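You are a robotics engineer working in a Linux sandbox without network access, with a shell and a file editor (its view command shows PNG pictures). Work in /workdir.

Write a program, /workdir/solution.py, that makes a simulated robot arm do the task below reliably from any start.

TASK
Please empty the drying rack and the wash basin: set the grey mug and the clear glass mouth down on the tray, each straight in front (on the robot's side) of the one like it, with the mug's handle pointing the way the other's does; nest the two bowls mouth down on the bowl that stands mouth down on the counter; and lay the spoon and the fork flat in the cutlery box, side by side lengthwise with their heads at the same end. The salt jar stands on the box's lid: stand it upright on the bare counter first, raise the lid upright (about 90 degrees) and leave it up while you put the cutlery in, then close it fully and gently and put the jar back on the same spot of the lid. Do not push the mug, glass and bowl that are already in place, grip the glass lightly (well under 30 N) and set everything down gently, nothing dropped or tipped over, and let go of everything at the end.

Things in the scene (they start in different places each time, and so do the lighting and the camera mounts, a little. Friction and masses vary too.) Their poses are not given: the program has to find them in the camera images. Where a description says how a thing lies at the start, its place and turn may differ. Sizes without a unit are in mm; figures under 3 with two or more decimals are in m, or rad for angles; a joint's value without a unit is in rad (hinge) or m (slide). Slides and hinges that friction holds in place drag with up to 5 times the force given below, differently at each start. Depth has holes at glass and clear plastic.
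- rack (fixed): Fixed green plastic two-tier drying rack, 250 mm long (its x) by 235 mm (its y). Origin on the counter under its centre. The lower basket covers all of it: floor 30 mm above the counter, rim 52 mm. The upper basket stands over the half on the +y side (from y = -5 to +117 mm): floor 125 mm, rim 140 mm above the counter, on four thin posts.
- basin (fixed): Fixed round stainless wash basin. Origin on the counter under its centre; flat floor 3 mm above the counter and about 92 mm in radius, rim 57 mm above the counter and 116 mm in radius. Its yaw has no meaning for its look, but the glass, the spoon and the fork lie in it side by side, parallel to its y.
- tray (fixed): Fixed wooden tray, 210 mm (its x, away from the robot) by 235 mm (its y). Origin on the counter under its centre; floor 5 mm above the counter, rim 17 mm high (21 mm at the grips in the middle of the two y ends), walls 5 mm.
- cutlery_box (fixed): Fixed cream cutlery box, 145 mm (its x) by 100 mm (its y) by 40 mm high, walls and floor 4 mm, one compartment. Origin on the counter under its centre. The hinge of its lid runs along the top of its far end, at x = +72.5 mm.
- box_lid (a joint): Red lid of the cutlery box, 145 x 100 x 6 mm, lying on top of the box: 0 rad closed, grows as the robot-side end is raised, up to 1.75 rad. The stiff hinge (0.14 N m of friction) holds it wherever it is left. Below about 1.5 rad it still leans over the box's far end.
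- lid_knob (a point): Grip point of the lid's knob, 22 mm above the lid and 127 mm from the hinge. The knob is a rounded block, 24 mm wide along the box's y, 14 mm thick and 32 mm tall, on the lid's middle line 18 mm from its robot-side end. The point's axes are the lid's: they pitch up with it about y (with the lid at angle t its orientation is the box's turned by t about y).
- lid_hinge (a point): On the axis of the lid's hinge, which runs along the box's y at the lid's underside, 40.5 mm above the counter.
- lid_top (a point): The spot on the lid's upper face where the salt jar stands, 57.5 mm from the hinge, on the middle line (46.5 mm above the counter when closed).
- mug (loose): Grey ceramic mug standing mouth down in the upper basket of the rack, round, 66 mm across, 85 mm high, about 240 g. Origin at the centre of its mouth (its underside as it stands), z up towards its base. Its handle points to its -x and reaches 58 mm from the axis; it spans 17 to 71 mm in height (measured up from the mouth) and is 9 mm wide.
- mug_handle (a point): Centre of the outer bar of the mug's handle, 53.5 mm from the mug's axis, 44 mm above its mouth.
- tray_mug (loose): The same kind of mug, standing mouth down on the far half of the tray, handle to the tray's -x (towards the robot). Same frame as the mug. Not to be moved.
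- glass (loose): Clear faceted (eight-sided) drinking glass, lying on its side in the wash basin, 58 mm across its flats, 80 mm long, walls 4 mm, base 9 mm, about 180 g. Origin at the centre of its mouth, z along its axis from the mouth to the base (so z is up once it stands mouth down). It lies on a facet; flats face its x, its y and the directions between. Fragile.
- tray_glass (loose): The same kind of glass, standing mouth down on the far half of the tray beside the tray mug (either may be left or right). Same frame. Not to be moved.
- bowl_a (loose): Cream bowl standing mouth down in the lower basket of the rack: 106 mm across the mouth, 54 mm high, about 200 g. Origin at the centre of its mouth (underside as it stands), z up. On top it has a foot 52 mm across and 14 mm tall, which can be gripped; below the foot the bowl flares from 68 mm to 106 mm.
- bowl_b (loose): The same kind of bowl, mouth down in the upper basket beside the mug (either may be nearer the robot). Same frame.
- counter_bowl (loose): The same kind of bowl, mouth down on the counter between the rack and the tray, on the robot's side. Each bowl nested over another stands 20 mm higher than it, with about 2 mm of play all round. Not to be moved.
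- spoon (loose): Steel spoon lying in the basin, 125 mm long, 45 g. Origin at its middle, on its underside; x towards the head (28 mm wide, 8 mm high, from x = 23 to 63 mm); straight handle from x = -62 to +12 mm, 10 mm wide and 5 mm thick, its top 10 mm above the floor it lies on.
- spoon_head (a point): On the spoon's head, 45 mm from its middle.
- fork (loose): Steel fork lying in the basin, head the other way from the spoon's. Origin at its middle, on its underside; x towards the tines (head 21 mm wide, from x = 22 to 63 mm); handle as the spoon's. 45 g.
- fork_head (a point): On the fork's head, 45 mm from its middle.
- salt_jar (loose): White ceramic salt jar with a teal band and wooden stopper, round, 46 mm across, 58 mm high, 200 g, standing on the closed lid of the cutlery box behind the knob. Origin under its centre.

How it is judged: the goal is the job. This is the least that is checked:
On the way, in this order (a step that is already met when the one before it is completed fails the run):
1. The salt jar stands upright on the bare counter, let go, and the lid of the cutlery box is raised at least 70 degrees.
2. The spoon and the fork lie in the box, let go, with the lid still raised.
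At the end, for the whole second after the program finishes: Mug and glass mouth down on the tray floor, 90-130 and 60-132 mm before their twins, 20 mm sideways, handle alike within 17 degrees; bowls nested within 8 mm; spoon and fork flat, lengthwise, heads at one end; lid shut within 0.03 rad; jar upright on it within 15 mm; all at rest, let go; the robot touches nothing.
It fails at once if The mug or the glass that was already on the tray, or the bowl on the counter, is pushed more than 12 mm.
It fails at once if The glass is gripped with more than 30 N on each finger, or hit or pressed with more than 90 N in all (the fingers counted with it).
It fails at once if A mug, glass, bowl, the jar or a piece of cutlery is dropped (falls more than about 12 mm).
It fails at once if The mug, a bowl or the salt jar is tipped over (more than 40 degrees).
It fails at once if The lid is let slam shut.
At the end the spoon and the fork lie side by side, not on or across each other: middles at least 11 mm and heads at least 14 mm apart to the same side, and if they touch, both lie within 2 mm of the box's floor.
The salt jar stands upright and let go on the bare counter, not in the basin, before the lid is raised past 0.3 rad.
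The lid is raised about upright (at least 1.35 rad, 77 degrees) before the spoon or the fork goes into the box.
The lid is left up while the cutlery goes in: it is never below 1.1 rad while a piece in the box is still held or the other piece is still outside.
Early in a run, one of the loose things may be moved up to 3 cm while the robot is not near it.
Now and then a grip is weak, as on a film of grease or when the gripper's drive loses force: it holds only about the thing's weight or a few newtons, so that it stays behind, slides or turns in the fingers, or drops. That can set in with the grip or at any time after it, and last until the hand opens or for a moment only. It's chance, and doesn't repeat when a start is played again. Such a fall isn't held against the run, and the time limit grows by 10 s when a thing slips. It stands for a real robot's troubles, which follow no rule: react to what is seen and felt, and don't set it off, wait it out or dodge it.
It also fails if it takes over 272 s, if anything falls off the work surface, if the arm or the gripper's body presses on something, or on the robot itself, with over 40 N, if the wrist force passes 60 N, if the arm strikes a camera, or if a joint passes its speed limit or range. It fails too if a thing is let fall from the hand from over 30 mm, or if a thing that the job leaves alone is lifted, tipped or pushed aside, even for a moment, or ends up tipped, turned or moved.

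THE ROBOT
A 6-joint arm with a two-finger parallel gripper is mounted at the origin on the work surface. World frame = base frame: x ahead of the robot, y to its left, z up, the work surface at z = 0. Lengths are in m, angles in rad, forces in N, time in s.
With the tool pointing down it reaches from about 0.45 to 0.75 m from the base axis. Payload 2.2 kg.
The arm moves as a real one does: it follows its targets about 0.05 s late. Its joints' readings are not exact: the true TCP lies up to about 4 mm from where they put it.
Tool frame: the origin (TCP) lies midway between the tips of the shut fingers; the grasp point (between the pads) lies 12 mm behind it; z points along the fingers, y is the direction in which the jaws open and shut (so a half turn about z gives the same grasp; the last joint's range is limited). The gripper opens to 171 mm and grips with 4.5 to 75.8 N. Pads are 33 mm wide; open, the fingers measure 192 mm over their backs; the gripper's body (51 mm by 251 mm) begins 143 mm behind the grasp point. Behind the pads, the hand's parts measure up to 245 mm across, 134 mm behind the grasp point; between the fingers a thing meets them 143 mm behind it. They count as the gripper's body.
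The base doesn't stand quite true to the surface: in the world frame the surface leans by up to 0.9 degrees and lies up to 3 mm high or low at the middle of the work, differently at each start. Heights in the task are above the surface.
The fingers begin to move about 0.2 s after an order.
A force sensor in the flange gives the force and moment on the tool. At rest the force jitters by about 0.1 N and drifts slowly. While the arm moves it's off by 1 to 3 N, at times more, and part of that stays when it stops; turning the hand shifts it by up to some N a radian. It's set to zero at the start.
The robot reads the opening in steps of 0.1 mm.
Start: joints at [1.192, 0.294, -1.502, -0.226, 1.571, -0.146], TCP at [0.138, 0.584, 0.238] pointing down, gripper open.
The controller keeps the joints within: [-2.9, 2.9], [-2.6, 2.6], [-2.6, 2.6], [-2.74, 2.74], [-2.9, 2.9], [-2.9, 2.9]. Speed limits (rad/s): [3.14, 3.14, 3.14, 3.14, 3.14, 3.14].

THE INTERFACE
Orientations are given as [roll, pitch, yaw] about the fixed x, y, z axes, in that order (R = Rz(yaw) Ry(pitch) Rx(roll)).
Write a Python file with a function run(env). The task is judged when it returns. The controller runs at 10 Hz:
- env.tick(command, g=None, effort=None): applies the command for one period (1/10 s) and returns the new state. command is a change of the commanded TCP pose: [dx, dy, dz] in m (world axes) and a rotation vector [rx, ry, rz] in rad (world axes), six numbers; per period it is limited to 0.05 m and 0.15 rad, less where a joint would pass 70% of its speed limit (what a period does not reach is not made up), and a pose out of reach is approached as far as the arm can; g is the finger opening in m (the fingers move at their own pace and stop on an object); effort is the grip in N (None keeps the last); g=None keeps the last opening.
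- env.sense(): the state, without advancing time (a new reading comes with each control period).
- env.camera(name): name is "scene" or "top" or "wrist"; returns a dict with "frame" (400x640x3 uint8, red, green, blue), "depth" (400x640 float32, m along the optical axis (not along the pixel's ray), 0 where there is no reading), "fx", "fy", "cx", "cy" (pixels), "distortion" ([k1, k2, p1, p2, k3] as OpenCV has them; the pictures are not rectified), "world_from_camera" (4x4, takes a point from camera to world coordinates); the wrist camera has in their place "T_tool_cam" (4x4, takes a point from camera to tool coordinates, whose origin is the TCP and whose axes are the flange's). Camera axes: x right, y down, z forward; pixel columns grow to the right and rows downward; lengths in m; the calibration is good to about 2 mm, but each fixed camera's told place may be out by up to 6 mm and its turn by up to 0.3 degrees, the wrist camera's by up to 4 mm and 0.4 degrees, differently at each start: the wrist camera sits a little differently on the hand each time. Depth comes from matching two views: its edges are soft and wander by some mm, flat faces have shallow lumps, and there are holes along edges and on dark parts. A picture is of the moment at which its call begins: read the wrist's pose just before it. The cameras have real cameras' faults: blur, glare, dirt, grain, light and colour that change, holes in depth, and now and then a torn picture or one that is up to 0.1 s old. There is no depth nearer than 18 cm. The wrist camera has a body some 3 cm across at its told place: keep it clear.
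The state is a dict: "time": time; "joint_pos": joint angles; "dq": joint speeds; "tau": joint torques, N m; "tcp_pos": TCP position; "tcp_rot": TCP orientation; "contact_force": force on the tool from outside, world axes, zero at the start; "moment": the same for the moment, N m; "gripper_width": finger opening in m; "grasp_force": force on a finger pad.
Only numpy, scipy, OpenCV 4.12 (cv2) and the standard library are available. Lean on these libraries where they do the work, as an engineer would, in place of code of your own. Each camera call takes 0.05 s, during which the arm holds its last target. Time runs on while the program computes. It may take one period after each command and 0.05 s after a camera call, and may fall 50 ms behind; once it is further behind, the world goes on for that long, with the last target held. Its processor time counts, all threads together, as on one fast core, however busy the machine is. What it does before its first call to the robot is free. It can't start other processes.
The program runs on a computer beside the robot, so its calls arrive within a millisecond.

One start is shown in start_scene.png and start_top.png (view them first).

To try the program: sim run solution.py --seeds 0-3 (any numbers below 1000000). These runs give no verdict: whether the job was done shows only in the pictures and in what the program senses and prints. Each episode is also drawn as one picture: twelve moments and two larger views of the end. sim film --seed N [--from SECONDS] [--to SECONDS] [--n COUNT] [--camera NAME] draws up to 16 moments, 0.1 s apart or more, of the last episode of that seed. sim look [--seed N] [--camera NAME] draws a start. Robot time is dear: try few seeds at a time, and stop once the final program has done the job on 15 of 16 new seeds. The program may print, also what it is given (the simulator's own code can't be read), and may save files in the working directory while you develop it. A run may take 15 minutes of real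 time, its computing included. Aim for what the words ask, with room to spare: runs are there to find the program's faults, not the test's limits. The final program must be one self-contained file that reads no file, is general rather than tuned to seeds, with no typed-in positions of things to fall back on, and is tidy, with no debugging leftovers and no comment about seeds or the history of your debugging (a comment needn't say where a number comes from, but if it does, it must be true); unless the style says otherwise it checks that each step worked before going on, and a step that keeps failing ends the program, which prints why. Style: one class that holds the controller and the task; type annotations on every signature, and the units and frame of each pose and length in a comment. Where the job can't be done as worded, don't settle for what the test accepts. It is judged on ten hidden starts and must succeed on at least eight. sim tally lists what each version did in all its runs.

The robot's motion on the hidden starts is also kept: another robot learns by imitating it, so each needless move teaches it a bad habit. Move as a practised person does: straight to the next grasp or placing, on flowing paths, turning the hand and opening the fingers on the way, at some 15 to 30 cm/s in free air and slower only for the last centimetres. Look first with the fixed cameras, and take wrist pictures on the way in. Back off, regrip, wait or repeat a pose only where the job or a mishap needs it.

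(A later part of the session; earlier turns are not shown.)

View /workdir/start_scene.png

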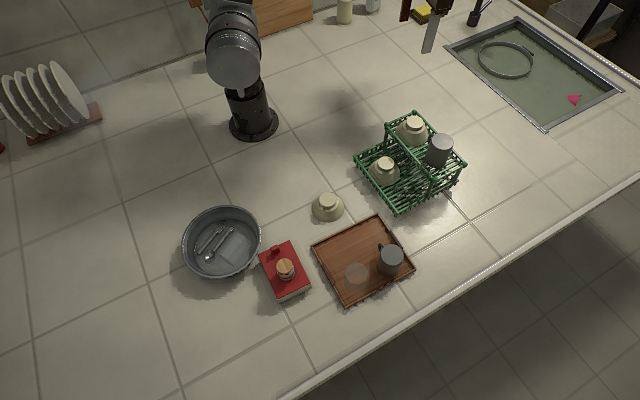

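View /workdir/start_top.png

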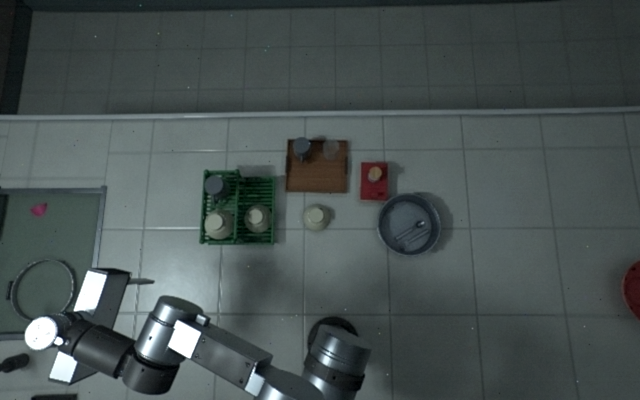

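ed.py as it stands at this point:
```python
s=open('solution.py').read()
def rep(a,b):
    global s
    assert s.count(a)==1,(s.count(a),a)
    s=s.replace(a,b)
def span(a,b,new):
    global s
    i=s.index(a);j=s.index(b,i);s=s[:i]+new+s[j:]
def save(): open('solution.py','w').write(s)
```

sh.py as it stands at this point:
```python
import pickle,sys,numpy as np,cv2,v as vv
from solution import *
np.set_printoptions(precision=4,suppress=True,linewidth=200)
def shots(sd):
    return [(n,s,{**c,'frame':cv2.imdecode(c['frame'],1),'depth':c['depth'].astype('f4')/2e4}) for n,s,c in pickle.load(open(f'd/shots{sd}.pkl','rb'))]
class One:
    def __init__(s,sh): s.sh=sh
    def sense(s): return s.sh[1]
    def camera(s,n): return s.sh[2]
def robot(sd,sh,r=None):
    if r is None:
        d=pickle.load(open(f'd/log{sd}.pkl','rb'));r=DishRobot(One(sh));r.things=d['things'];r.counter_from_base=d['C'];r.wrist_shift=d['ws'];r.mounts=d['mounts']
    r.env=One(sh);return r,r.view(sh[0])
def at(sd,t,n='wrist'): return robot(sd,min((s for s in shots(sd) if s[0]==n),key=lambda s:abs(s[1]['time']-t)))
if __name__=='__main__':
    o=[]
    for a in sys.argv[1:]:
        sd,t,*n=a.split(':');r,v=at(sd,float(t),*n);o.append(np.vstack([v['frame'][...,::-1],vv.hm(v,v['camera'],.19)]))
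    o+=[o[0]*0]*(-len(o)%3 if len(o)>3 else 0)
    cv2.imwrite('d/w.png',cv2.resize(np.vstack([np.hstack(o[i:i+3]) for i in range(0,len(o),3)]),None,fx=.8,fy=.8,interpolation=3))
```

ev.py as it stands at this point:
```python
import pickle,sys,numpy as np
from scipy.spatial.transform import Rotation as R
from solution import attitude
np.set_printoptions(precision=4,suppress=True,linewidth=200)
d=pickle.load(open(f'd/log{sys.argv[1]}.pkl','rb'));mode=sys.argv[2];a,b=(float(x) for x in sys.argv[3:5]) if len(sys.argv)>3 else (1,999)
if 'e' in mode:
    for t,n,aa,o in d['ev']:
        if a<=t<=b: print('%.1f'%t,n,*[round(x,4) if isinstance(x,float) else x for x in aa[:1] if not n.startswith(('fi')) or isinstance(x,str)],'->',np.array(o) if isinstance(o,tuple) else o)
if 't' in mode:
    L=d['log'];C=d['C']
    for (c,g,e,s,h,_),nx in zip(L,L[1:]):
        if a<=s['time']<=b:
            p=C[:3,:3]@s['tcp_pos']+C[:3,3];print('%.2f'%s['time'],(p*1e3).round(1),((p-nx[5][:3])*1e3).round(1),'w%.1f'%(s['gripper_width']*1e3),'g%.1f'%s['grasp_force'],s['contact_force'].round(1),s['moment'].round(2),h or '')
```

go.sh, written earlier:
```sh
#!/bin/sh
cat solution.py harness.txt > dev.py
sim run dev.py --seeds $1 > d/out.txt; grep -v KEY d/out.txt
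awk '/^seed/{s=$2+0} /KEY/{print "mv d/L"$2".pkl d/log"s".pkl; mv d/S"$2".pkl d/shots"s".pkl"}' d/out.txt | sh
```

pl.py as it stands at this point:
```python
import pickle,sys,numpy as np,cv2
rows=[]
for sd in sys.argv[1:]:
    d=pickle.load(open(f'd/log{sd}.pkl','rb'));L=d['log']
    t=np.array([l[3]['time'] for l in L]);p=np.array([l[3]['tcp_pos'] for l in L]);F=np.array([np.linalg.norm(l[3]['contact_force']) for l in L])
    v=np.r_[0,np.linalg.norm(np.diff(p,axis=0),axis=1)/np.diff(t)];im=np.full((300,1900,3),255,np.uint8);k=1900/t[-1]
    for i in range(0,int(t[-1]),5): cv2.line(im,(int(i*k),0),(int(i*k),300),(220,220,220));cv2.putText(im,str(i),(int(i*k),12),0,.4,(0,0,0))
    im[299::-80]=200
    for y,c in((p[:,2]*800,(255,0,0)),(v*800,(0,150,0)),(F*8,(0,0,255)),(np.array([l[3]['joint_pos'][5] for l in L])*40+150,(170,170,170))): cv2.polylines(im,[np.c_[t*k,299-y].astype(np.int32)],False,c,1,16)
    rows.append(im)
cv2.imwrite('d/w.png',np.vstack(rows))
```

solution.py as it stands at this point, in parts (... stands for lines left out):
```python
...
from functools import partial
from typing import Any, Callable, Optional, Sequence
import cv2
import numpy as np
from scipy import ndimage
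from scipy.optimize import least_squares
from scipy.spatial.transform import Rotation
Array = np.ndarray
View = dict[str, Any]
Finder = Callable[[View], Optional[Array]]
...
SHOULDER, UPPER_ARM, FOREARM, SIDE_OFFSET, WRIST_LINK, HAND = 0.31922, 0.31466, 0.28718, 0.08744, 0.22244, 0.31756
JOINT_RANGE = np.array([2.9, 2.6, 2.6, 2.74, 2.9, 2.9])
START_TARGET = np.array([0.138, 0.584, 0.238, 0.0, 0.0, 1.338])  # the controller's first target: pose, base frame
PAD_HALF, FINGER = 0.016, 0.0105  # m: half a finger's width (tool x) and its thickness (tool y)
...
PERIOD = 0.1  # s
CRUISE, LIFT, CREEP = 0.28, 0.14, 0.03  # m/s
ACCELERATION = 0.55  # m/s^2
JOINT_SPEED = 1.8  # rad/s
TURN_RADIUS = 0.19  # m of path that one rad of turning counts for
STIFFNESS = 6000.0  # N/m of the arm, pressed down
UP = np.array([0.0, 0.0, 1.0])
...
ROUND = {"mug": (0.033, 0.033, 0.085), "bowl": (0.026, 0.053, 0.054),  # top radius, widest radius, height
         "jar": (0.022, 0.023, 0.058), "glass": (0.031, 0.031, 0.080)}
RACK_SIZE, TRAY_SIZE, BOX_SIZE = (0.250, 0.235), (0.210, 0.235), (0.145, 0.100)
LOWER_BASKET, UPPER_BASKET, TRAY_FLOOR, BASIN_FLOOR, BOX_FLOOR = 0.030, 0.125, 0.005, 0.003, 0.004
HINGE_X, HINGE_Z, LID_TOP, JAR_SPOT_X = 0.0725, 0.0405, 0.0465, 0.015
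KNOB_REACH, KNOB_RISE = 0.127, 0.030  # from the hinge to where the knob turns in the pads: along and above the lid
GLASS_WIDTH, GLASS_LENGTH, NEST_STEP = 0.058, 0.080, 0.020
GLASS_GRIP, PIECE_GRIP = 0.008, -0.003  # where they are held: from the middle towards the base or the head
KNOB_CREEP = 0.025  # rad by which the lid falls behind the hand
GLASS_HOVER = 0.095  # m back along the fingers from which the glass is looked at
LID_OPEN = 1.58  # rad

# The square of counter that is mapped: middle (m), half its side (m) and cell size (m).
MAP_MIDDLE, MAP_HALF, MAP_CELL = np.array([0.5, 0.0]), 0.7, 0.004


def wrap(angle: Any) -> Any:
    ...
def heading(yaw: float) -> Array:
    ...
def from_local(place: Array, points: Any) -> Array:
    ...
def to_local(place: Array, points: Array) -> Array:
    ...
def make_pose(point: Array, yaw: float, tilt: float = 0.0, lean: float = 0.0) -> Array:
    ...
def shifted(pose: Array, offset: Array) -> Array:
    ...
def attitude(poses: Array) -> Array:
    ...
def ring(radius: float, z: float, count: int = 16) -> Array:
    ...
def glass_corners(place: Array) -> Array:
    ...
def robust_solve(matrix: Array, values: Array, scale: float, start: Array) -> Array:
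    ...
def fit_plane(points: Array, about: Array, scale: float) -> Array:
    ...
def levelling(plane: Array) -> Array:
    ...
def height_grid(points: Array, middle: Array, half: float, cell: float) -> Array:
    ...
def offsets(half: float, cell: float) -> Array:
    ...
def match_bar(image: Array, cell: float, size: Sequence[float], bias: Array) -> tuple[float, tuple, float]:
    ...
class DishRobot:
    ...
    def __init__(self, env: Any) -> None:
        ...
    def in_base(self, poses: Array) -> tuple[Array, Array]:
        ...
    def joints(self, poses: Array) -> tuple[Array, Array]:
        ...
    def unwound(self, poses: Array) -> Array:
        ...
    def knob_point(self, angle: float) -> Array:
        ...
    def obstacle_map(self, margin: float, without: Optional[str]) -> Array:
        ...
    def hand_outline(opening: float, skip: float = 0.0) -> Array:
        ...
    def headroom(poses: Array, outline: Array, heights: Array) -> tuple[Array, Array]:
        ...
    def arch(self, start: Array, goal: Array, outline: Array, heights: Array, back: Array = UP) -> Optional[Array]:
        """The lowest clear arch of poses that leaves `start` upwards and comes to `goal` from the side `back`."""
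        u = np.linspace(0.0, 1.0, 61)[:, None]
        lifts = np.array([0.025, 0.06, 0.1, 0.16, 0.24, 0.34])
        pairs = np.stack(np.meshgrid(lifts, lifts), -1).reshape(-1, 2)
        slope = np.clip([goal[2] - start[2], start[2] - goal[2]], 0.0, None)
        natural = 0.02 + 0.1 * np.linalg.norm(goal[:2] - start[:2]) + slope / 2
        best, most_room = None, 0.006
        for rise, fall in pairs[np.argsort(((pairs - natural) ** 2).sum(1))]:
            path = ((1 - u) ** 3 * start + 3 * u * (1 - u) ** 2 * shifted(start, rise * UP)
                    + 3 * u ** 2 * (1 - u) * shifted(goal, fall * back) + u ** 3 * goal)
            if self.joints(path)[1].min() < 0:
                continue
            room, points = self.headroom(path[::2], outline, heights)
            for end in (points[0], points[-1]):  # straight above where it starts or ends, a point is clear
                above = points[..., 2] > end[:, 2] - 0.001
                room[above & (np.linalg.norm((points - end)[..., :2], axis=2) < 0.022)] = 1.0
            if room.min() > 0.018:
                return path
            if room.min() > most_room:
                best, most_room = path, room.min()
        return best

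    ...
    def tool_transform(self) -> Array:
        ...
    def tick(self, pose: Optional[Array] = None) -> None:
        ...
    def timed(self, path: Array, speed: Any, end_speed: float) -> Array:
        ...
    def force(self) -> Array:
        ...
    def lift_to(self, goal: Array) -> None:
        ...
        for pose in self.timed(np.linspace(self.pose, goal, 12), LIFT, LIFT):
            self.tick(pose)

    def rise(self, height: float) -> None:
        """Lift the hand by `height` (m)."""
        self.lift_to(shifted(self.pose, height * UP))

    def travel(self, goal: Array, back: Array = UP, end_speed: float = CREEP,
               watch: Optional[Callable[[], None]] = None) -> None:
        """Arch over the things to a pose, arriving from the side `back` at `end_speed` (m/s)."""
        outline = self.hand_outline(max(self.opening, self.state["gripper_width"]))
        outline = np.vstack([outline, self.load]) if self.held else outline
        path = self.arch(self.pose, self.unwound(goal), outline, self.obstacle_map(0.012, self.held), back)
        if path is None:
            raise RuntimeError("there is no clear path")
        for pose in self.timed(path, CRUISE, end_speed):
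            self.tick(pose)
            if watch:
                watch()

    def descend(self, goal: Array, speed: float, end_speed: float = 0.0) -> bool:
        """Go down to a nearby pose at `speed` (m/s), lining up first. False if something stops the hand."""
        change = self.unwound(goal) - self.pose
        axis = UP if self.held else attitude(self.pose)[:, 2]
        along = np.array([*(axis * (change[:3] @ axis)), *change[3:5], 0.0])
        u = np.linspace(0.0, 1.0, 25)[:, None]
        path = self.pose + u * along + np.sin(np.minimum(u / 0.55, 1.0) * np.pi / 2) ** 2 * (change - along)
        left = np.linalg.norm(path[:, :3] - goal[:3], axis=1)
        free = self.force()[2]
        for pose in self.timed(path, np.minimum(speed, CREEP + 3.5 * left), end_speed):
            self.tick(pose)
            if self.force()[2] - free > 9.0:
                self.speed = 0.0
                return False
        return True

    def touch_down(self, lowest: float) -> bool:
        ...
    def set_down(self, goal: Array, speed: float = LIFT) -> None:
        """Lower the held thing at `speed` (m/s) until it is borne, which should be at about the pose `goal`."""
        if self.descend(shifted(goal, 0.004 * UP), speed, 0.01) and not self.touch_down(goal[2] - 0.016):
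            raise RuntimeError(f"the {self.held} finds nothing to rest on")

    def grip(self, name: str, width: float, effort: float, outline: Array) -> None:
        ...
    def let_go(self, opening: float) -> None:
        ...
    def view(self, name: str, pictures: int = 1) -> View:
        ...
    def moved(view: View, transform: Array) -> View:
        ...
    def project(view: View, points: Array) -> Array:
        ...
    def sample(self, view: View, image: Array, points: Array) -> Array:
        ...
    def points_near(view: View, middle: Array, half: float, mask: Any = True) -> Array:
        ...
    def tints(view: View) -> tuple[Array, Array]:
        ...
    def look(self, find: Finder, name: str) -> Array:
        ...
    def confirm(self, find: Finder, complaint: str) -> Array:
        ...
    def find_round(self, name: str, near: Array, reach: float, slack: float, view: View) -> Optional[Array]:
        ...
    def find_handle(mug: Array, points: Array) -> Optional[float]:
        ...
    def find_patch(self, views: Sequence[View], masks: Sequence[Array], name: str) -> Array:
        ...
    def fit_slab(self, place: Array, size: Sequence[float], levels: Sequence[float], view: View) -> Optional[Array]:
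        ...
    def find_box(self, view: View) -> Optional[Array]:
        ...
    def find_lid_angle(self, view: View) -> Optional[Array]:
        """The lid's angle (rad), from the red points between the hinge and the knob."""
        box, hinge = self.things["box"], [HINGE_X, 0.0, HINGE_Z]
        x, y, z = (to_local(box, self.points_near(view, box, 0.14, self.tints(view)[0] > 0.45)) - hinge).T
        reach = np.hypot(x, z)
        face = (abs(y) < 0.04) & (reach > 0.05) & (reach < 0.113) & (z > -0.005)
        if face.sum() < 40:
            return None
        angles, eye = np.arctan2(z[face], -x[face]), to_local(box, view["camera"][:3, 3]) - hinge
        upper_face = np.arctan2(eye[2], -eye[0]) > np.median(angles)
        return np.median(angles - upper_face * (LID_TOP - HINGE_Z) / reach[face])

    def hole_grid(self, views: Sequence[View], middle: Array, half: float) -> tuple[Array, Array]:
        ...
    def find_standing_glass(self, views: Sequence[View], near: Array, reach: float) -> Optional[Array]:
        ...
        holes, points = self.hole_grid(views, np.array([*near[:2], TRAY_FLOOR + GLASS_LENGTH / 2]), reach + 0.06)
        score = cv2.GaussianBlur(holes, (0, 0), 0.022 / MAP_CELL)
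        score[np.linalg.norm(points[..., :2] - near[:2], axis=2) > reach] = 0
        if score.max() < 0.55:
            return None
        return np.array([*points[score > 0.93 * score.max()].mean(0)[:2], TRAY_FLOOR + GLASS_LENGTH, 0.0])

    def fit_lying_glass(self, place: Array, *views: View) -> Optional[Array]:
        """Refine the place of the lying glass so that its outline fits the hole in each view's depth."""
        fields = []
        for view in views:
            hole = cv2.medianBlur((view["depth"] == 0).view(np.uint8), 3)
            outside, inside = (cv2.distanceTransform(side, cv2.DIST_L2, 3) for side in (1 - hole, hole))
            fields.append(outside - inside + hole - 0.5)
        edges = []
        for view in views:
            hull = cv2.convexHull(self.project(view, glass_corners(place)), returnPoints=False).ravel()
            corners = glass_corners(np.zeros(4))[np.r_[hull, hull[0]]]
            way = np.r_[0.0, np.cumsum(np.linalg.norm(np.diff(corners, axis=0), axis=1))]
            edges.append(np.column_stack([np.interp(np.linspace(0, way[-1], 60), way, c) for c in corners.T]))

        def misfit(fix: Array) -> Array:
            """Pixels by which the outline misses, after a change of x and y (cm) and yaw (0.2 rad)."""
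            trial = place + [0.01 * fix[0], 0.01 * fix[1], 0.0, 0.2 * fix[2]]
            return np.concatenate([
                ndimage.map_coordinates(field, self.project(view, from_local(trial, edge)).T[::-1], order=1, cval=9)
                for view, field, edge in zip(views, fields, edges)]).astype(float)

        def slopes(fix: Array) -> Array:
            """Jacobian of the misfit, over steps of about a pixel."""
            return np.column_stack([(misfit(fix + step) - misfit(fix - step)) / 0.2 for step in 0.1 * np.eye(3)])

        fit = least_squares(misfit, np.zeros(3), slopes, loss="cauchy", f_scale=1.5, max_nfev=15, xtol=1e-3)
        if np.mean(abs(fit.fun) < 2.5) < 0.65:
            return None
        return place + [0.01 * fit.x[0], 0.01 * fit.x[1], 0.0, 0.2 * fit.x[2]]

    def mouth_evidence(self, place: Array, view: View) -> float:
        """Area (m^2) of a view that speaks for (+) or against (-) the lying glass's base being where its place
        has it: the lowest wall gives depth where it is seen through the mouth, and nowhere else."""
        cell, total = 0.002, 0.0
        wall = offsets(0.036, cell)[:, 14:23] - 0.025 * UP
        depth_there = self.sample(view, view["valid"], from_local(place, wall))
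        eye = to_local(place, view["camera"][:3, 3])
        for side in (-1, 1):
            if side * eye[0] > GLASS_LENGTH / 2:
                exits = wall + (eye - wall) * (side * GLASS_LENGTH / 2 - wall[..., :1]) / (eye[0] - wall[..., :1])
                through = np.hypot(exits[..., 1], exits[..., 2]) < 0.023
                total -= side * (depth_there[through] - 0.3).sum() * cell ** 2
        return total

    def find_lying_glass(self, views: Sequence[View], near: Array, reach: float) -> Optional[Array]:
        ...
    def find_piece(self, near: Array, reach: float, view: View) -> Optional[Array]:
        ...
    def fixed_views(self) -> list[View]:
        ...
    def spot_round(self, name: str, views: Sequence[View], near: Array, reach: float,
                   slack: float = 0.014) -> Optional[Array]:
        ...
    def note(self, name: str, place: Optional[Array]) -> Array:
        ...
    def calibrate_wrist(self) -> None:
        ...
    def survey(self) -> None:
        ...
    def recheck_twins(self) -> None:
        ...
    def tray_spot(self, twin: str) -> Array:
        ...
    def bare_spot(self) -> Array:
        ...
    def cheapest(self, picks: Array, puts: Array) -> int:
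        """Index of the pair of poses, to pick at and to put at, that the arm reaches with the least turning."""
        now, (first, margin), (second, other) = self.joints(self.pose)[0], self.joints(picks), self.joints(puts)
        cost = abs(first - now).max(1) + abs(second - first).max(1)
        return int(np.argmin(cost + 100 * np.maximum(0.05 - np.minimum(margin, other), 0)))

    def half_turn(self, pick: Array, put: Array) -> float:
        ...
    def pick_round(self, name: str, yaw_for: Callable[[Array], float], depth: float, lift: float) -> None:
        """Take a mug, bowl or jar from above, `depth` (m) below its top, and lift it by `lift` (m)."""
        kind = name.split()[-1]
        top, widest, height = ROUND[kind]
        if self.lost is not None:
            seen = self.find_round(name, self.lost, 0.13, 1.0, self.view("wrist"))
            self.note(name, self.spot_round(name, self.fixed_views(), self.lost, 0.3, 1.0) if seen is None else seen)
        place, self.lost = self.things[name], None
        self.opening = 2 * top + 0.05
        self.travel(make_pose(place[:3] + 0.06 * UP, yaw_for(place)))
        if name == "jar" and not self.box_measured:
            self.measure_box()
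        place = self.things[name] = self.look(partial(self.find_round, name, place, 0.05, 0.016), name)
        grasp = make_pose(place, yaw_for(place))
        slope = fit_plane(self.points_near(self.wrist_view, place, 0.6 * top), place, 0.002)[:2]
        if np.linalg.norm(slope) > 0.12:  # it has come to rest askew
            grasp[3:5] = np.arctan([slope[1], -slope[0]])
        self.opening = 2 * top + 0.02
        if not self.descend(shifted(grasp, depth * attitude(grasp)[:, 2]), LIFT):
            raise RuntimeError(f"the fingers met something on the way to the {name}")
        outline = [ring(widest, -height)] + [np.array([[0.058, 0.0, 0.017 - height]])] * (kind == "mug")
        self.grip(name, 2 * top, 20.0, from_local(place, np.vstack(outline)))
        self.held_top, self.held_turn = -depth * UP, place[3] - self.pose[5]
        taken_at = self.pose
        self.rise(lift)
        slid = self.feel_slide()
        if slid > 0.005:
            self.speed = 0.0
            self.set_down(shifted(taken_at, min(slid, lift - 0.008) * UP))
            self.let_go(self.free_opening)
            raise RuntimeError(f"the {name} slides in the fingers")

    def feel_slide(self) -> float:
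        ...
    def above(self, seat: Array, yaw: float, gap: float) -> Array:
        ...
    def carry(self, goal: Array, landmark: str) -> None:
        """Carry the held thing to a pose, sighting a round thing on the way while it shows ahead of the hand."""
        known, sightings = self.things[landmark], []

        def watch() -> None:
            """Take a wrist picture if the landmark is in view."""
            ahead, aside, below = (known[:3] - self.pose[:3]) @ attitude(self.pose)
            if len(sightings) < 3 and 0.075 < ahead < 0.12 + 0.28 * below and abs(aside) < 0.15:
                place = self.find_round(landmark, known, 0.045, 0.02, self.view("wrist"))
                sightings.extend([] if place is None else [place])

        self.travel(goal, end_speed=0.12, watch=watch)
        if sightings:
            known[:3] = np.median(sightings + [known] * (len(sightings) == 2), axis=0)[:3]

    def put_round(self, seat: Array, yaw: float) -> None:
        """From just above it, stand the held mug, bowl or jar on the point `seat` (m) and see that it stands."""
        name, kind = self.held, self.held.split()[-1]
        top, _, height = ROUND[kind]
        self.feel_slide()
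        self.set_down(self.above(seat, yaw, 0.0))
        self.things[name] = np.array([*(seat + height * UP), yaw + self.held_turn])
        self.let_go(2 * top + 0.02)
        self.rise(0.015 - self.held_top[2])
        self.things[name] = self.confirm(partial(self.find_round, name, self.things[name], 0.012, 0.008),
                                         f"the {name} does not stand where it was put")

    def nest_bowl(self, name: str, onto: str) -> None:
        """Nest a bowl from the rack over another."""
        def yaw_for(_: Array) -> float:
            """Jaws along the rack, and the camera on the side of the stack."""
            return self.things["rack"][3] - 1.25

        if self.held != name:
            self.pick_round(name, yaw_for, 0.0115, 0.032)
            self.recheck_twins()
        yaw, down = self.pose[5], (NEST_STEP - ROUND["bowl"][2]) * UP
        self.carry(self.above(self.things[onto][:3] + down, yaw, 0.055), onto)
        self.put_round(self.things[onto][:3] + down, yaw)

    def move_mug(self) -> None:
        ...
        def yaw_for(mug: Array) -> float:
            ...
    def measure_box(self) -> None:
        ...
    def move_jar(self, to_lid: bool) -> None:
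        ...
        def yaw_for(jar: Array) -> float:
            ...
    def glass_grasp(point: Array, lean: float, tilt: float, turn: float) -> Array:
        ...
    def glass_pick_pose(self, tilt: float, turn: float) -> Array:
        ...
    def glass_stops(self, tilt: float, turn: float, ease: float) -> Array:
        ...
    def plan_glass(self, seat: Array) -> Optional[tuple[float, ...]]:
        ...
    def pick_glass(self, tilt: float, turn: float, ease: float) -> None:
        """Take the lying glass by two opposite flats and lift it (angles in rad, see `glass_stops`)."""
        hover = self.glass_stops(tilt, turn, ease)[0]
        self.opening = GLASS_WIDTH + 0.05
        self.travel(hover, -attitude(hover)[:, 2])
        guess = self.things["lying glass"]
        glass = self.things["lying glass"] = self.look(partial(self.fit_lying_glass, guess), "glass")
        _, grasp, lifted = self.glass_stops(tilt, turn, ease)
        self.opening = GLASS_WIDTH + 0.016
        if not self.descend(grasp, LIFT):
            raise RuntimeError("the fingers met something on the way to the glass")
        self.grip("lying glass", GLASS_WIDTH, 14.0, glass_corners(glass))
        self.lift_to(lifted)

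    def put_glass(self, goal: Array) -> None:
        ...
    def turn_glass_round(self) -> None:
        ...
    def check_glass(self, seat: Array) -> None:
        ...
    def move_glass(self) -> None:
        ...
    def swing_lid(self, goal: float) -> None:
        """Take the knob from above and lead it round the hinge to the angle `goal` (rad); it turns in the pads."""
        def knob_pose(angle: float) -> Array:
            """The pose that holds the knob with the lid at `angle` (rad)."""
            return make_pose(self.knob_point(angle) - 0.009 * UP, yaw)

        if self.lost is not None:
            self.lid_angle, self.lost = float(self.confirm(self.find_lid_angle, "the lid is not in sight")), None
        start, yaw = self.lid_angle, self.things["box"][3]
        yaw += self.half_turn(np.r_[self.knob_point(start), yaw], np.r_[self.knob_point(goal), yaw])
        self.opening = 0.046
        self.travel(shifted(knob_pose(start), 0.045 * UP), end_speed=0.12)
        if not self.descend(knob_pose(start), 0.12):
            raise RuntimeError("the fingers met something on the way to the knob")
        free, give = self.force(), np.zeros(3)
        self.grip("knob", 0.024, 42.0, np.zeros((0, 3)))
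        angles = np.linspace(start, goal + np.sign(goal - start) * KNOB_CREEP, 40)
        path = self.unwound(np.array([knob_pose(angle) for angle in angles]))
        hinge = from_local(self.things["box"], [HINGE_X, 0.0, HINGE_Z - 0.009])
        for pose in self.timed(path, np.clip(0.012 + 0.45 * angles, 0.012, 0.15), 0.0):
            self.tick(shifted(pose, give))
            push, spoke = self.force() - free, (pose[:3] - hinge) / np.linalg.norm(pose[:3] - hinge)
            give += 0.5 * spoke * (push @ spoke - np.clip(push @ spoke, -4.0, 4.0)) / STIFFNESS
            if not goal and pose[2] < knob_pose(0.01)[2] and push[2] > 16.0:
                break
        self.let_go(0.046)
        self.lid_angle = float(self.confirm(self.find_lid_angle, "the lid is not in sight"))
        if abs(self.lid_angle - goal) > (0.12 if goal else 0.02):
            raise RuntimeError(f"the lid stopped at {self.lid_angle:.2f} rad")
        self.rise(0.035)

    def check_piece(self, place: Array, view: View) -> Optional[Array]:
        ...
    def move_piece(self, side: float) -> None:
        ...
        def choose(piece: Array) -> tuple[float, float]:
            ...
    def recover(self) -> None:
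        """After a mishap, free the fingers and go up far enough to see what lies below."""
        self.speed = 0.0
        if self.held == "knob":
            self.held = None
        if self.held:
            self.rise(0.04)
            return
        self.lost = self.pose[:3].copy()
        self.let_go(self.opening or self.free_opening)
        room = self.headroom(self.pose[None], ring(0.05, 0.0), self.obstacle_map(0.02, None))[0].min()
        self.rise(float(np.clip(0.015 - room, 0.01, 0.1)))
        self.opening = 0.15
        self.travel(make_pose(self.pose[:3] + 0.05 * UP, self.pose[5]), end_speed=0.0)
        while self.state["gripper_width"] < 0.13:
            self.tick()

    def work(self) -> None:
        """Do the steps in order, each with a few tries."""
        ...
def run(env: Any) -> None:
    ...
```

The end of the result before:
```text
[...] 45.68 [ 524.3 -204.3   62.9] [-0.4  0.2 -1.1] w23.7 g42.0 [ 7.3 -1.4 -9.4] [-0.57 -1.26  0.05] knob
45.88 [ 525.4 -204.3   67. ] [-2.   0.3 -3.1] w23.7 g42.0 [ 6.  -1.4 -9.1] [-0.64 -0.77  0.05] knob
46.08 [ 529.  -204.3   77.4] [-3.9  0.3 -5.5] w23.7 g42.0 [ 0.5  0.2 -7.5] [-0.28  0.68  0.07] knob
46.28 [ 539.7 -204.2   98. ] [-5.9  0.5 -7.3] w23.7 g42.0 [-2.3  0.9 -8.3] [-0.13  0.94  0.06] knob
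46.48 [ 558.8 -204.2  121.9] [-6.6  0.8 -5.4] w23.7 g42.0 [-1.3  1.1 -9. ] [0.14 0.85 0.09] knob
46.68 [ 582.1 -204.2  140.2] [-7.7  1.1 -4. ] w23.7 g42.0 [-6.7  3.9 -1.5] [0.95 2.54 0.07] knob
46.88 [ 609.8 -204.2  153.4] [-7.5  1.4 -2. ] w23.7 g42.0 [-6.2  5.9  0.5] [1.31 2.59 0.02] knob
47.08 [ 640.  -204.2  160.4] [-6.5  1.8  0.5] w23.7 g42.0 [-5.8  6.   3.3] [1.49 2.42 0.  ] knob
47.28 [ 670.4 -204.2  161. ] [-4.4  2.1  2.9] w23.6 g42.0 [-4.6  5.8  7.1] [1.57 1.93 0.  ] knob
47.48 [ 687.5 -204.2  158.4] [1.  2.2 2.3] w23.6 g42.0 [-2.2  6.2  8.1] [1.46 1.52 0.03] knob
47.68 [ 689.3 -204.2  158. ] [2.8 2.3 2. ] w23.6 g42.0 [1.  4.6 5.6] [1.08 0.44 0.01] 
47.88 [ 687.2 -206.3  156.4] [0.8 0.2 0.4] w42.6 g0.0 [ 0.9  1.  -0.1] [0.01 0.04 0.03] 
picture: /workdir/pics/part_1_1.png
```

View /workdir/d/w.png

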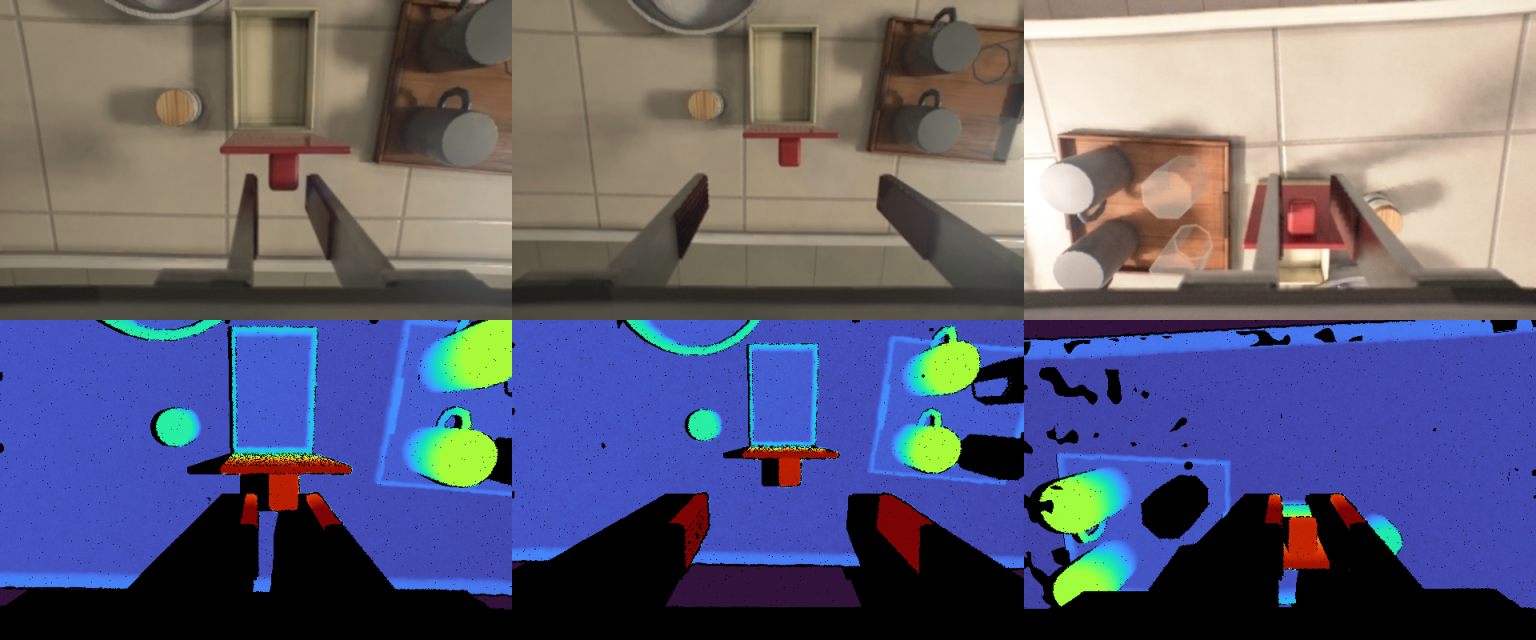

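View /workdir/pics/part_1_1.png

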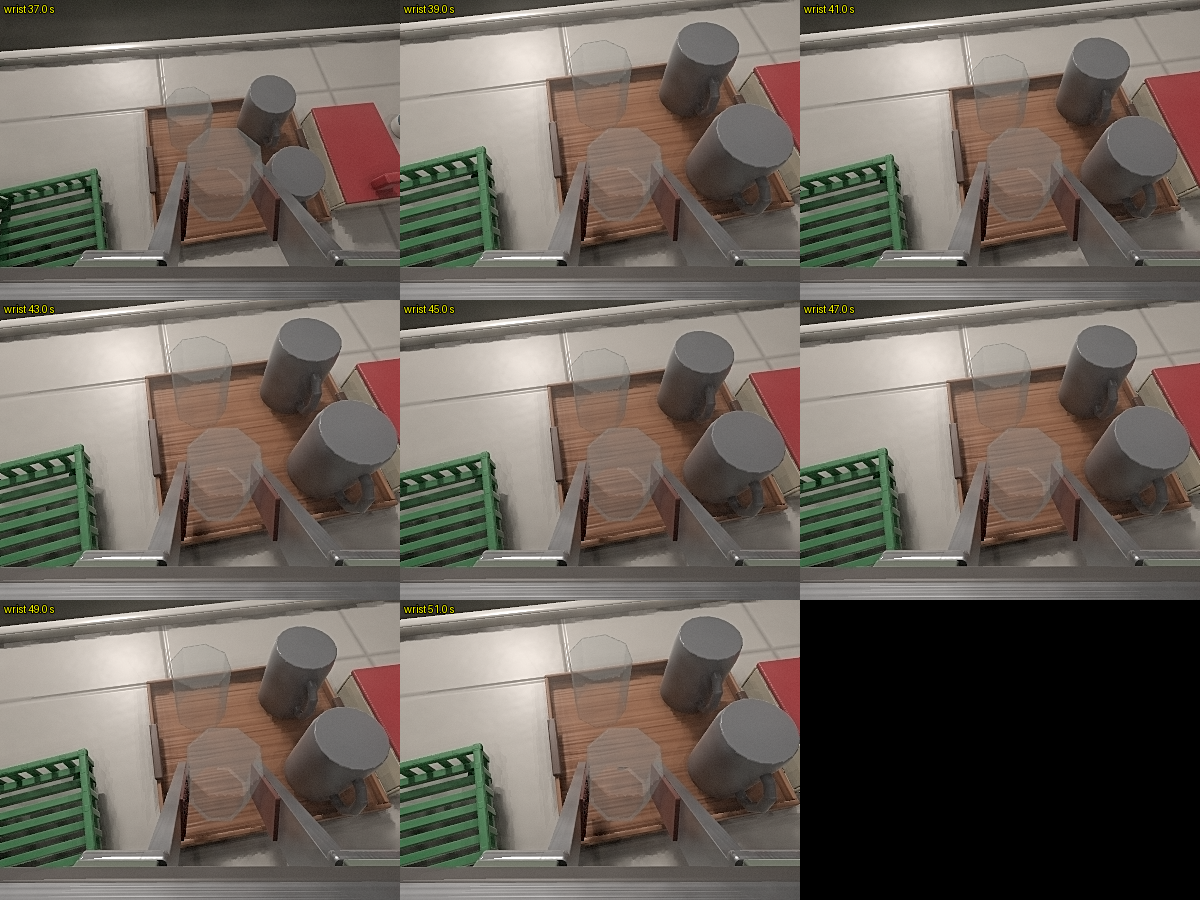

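```bash
cd /workdir; python3 - <<'E'
from ed import *
rep("from the red points between","from its points between")
rep("0.14, self.tints(view)[0] > 0.45))","0.14))")
rep("(reach < 0.113) & (z > -0.005)","(reach < 0.113) & (z > -0.002) & (x < 0.03)")
span('''        free, give =''','''        self.let_go(0.046)''','''        free, give, lifts = self.force(), 0.0, []
        self.grip("knob", 0.024, 36.0, np.zeros((0, 3)))
        # The lid falls behind as the knob turns in the pads, so the hand goes further: in shutting, until it is felt.
        angles = np.linspace(start, goal + 0.045 * (goal - start) if goal else -0.13, 60)
        path = self.unwound(np.array([knob_pose(angle) for angle in angles]))
        hinge = from_local(self.things["box"], [HINGE_X, 0.0, HINGE_Z - 0.009])
        for pose in self.timed(path, 0.15 if goal else np.clip(0.02 + 0.5 * angles, 0.013, 0.15), 0.0):
            spoke = (pose[:3] - hinge) / np.linalg.norm(pose[:3] - hinge)
            self.tick(shifted(pose, give * spoke))
            push = self.force() - free
            give += 0.5 * (push @ spoke - np.clip(push @ spoke, -4.0, 4.0)) / STIFFNESS
            lifts.append(push[2])
            if not goal and pose[2] < knob_pose(0.02)[2] and push[2] > min(np.median(lifts[-7:]) + 3.5, 18.0):
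                break
''')
rep("KNOB_CREEP = 0.025  # rad by which the lid falls behind the hand\n","")
rep("abs(second - first).max(1)\n","abs(second - first).max(1) + 0.4 * abs(second[:, 5])\n")
rep("lifts = np.array([0.025, 0.06, 0.1, 0.16, 0.24, 0.34])","lifts = np.array([0.02, 0.045, 0.07, 0.1, 0.14, 0.19, 0.26, 0.34])")
rep("natural = 0.02 + 0.1 *","natural = 0.02 + 0.15 *")
span("    def travel(","    def descend(",'''    def route(self, goal: Array, back: Array = UP) -> Array:
        """Poses that arch over the things to the pose `goal`, arriving from the side `back`."""
        outline = self.hand_outline(max(self.opening, self.state["gripper_width"]))
        outline = np.vstack([outline, self.load]) if self.held else outline
        path = self.arch(self.pose, self.unwound(goal), outline, self.obstacle_map(0.012, self.held), back)
        if path is None:
            raise RuntimeError("there is no clear path")
        return path

    def travel(self, goal: Array, back: Array = UP, end_speed: float = CREEP) -> None:
        """Take the route to a pose, arriving at `end_speed` (m/s)."""
        for pose in self.timed(self.route(goal, back), CRUISE, end_speed):
            self.tick(pose)

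''')
span("        known, sightings =","    def put_round(",'''        known, path, sightings, sure = self.things[landmark], self.route(goal), [], False
        ahead = np.einsum("ni,ni->n", known[:3] - path[:, :3], attitude(path)[..., 0])
        last = max(np.flatnonzero(ahead > 0.075), default=0)
        slow = (np.linalg.norm(path[:, :3] - path[last, :3], axis=1) < 0.055) | (np.arange(len(path)) > last)
        for pose in self.timed(path, np.where(slow, 0.16, CRUISE), 0.12):
            self.tick(pose)
            if not sure and np.linalg.norm(pose[:3] - path[last, :3]) < 0.045 and len(sightings) < 4:
                place = self.find_round(landmark, known, 0.045, 0.02, self.view("wrist"))
                seen = [other for other in sightings if other is not None]
                sure = place is not None and any(np.linalg.norm((place - other)[:3]) < 0.003 for other in seen)
                sightings.append(place)
                if place is not None:
                    known[:3] = place[:3]

''')
rep('''    def mouth_evidence(''','''    def find_glass_close(self, guess: Array, view: View) -> Optional[Array]:
        """Place of the lying glass in a wrist view, its height taken from the floor around it."""
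        points = self.points_near(view, guess, 0.08)
        floor = points[abs(points[:, 2] - guess[2] + GLASS_WIDTH / 2) < 0.012]
        if len(floor) < 300:
            return None
        height = fit_plane(floor, guess, 0.001)[2] + GLASS_WIDTH / 2
        return self.fit_lying_glass(np.array([*guess[:2], height, guess[3]]), view)

    def mouth_evidence(''')
rep("partial(self.fit_lying_glass, guess)","partial(self.find_glass_close, guess)")
span("    def fit_lying_glass(","        def slopes(",'''    def fit_lying_glass(self, place: Array, view: View) -> Optional[Array]:
        """Refine the place of the lying glass so that its outline fits the hole in a view's depth."""
        hole = cv2.medianBlur((view["depth"] == 0).view(np.uint8), 3)
        outside, inside = (cv2.distanceTransform(side, cv2.DIST_L2, 3) for side in (1 - hole, hole))
        field = outside - inside + hole - 0.5
        hull = cv2.convexHull(self.project(view, glass_corners(place)), returnPoints=False).ravel()
        corners = glass_corners(np.zeros(4))[np.r_[hull, hull[0]]]
        way = np.r_[0.0, np.cumsum(np.linalg.norm(np.diff(corners, axis=0), axis=1))]
        edge = np.column_stack([np.interp(np.linspace(0, way[-1], 60), way, column) for column in corners.T])

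        def misfit(fix: Array) -> Array:
            """Pixels by which the outline misses, after a change of x and y (cm) and yaw (0.2 rad)."""
            pixels = self.project(view, from_local(place + [0.01 * fix[0], 0.01 * fix[1], 0.0, 0.2 * fix[2]], edge))
            return ndimage.map_coordinates(field, pixels.T[::-1], order=1, cval=9).astype(float)

''')
rep("self.touch_down(goal[2] - 0.016)","self.touch_down(goal[2] - 0.025)")
rep('''0.0115, 0.032)
            self.recheck_twins()
''','''0.0115, 0.032)
''')
rep('''        taken_at = self.pose
''','''        taken_at = self.pose
        if name == "lower bowl":
            self.recheck_twins()
''')
rep('''        self.lift_to(lifted)''','''        self.recheck_twins()
        self.lift_to(lifted)''')
span("        room = self.headroom(self.pose[None], ring","        while self.state",'''        room = self.headroom(self.pose[None], ring(0.05, 0.0), self.obstacle_map(0.02, None))[0].min()
        level = min(self.pose[2] - room + 0.075, 0.28)
        if room < 0.015:
            self.rise(min(0.02 - room, 0.1))
        self.opening = 0.15
        for pose in self.timed(np.linspace(self.pose, make_pose(np.r_[self.pose[:2], max(level, self.pose[2])],
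                                                                self.pose[5]), 20), LIFT, 0.0):
            self.tick(pose)
''')
save()
E
cat > a7.py <<'E'
from sh import *
for sd,t in((1,32.5),(0,33.5),(2,36.3),(14,35.3)):
    d=pickle.load(open(f'd/log{sd}.pkl','rb'));e=[x for x in d['ev'] if x[1]=='look' and x[2]==['glass']][0]
    r,v=at(sd,e[0]);print(e[3],r.find_glass_close(e[3],v),[(k,round(r.things[k][2],4)) for k in('mug','box','tray mug','jar')])
E
python3 a7.py; for s in 0 2 14; do python3 ev.py $s e | grep -A1 descend | grep -B1 touch | awk '/descend/{t=$1}/touch/{printf "%.1f ",$1-t}';echo; done;  time ./go.sh 1,2,8,18
```

```text
[ 0.3359 -0.3181  0.0362  1.0119] [ 0.3375 -0.3152  0.0378  1.0114] [('mug', np.float64(0.0938)), ('box', np.float64(0.0042)), ('tray mug', np.float64(0.094)), ('jar', np.float64(0.0629))]
[ 0.4063 -0.3241  0.0268  3.0019] [ 0.4067 -0.3242  0.0265  3.0018] [('mug', np.float64(0.0841)), ('box', np.float64(-0.0052)), ('tray mug', np.float64(0.0844)), ('jar', np.float64(0.0994))]
[ 0.4593 -0.3009  0.0299  5.0497] [ 0.4593 -0.3011  0.0302  5.0412] [('mug', np.float64(0.0871)), ('box', np.float64(-0.0021)), ('tray mug', np.float64(0.0876)), ('jar', np.float64(0.0561))]
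[ 0.3844 -0.3707  0.0306  2.7741] [ 0.3844 -0.3706  0.0306  2.7776] [('mug', np.float64(0.0887)), ('box', np.float64(-0.0014)), ('tray mug', np.float64(0.0892)), ('jar', np.float64(0.0574))]
1.2 0.5 0.4 0.5 0.8 0.5 0.5 0.5 
0.8 0.6 0.5 0.5 0.6 
0.7 0.5 0.6 0.5 0.7 
seed 1: ran (78.28 s, 0.28 s of it while the program computed)
  peaks (forces smoothed over 0.04 s; joint_speed as a share of its limit): {'wrist_N': 23.79, 'joint_speed': 0.54}
  printed:
    Done after 76.9 s.
seed 2: ran (78.12 s, 0.22 s of it while the program computed)
  peaks (forces smoothed over 0.04 s; joint_speed as a share of its limit): {'wrist_N': 34.01, 'joint_speed': 0.46}
  printed:
    Done after 76.8 s.
seed 8: ran (77.99 s, 0.19 s of it while the program computed)
  peaks (forces smoothed over 0.04 s; joint_speed as a share of its limit): {'wrist_N': 35.75, 'joint_speed': 0.47}
  printed:
    Done after 76.7 s.
seed 18: ran (74.69 s, 0.19 s of it while the program computed)
  peaks (forces smoothed over 0.04 s; joint_speed as a share of its limit): {'wrist_N': 26.19, 'joint_speed': 0.57}
  printed:
    Done after 73.4 s.
seed 1 drawn, picture: /workdir/pics/film_32_1.png
seed 2 drawn, picture: /workdir/pics/film_32_2.png
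seed 8 drawn, picture: /workdir/pics/film_32_8.png
seed 18 drawn, picture: /workdir/pics/film_32_18.png
4 run

real	2m44.223s
user	0m0.071s
sys	0m0.054s
```

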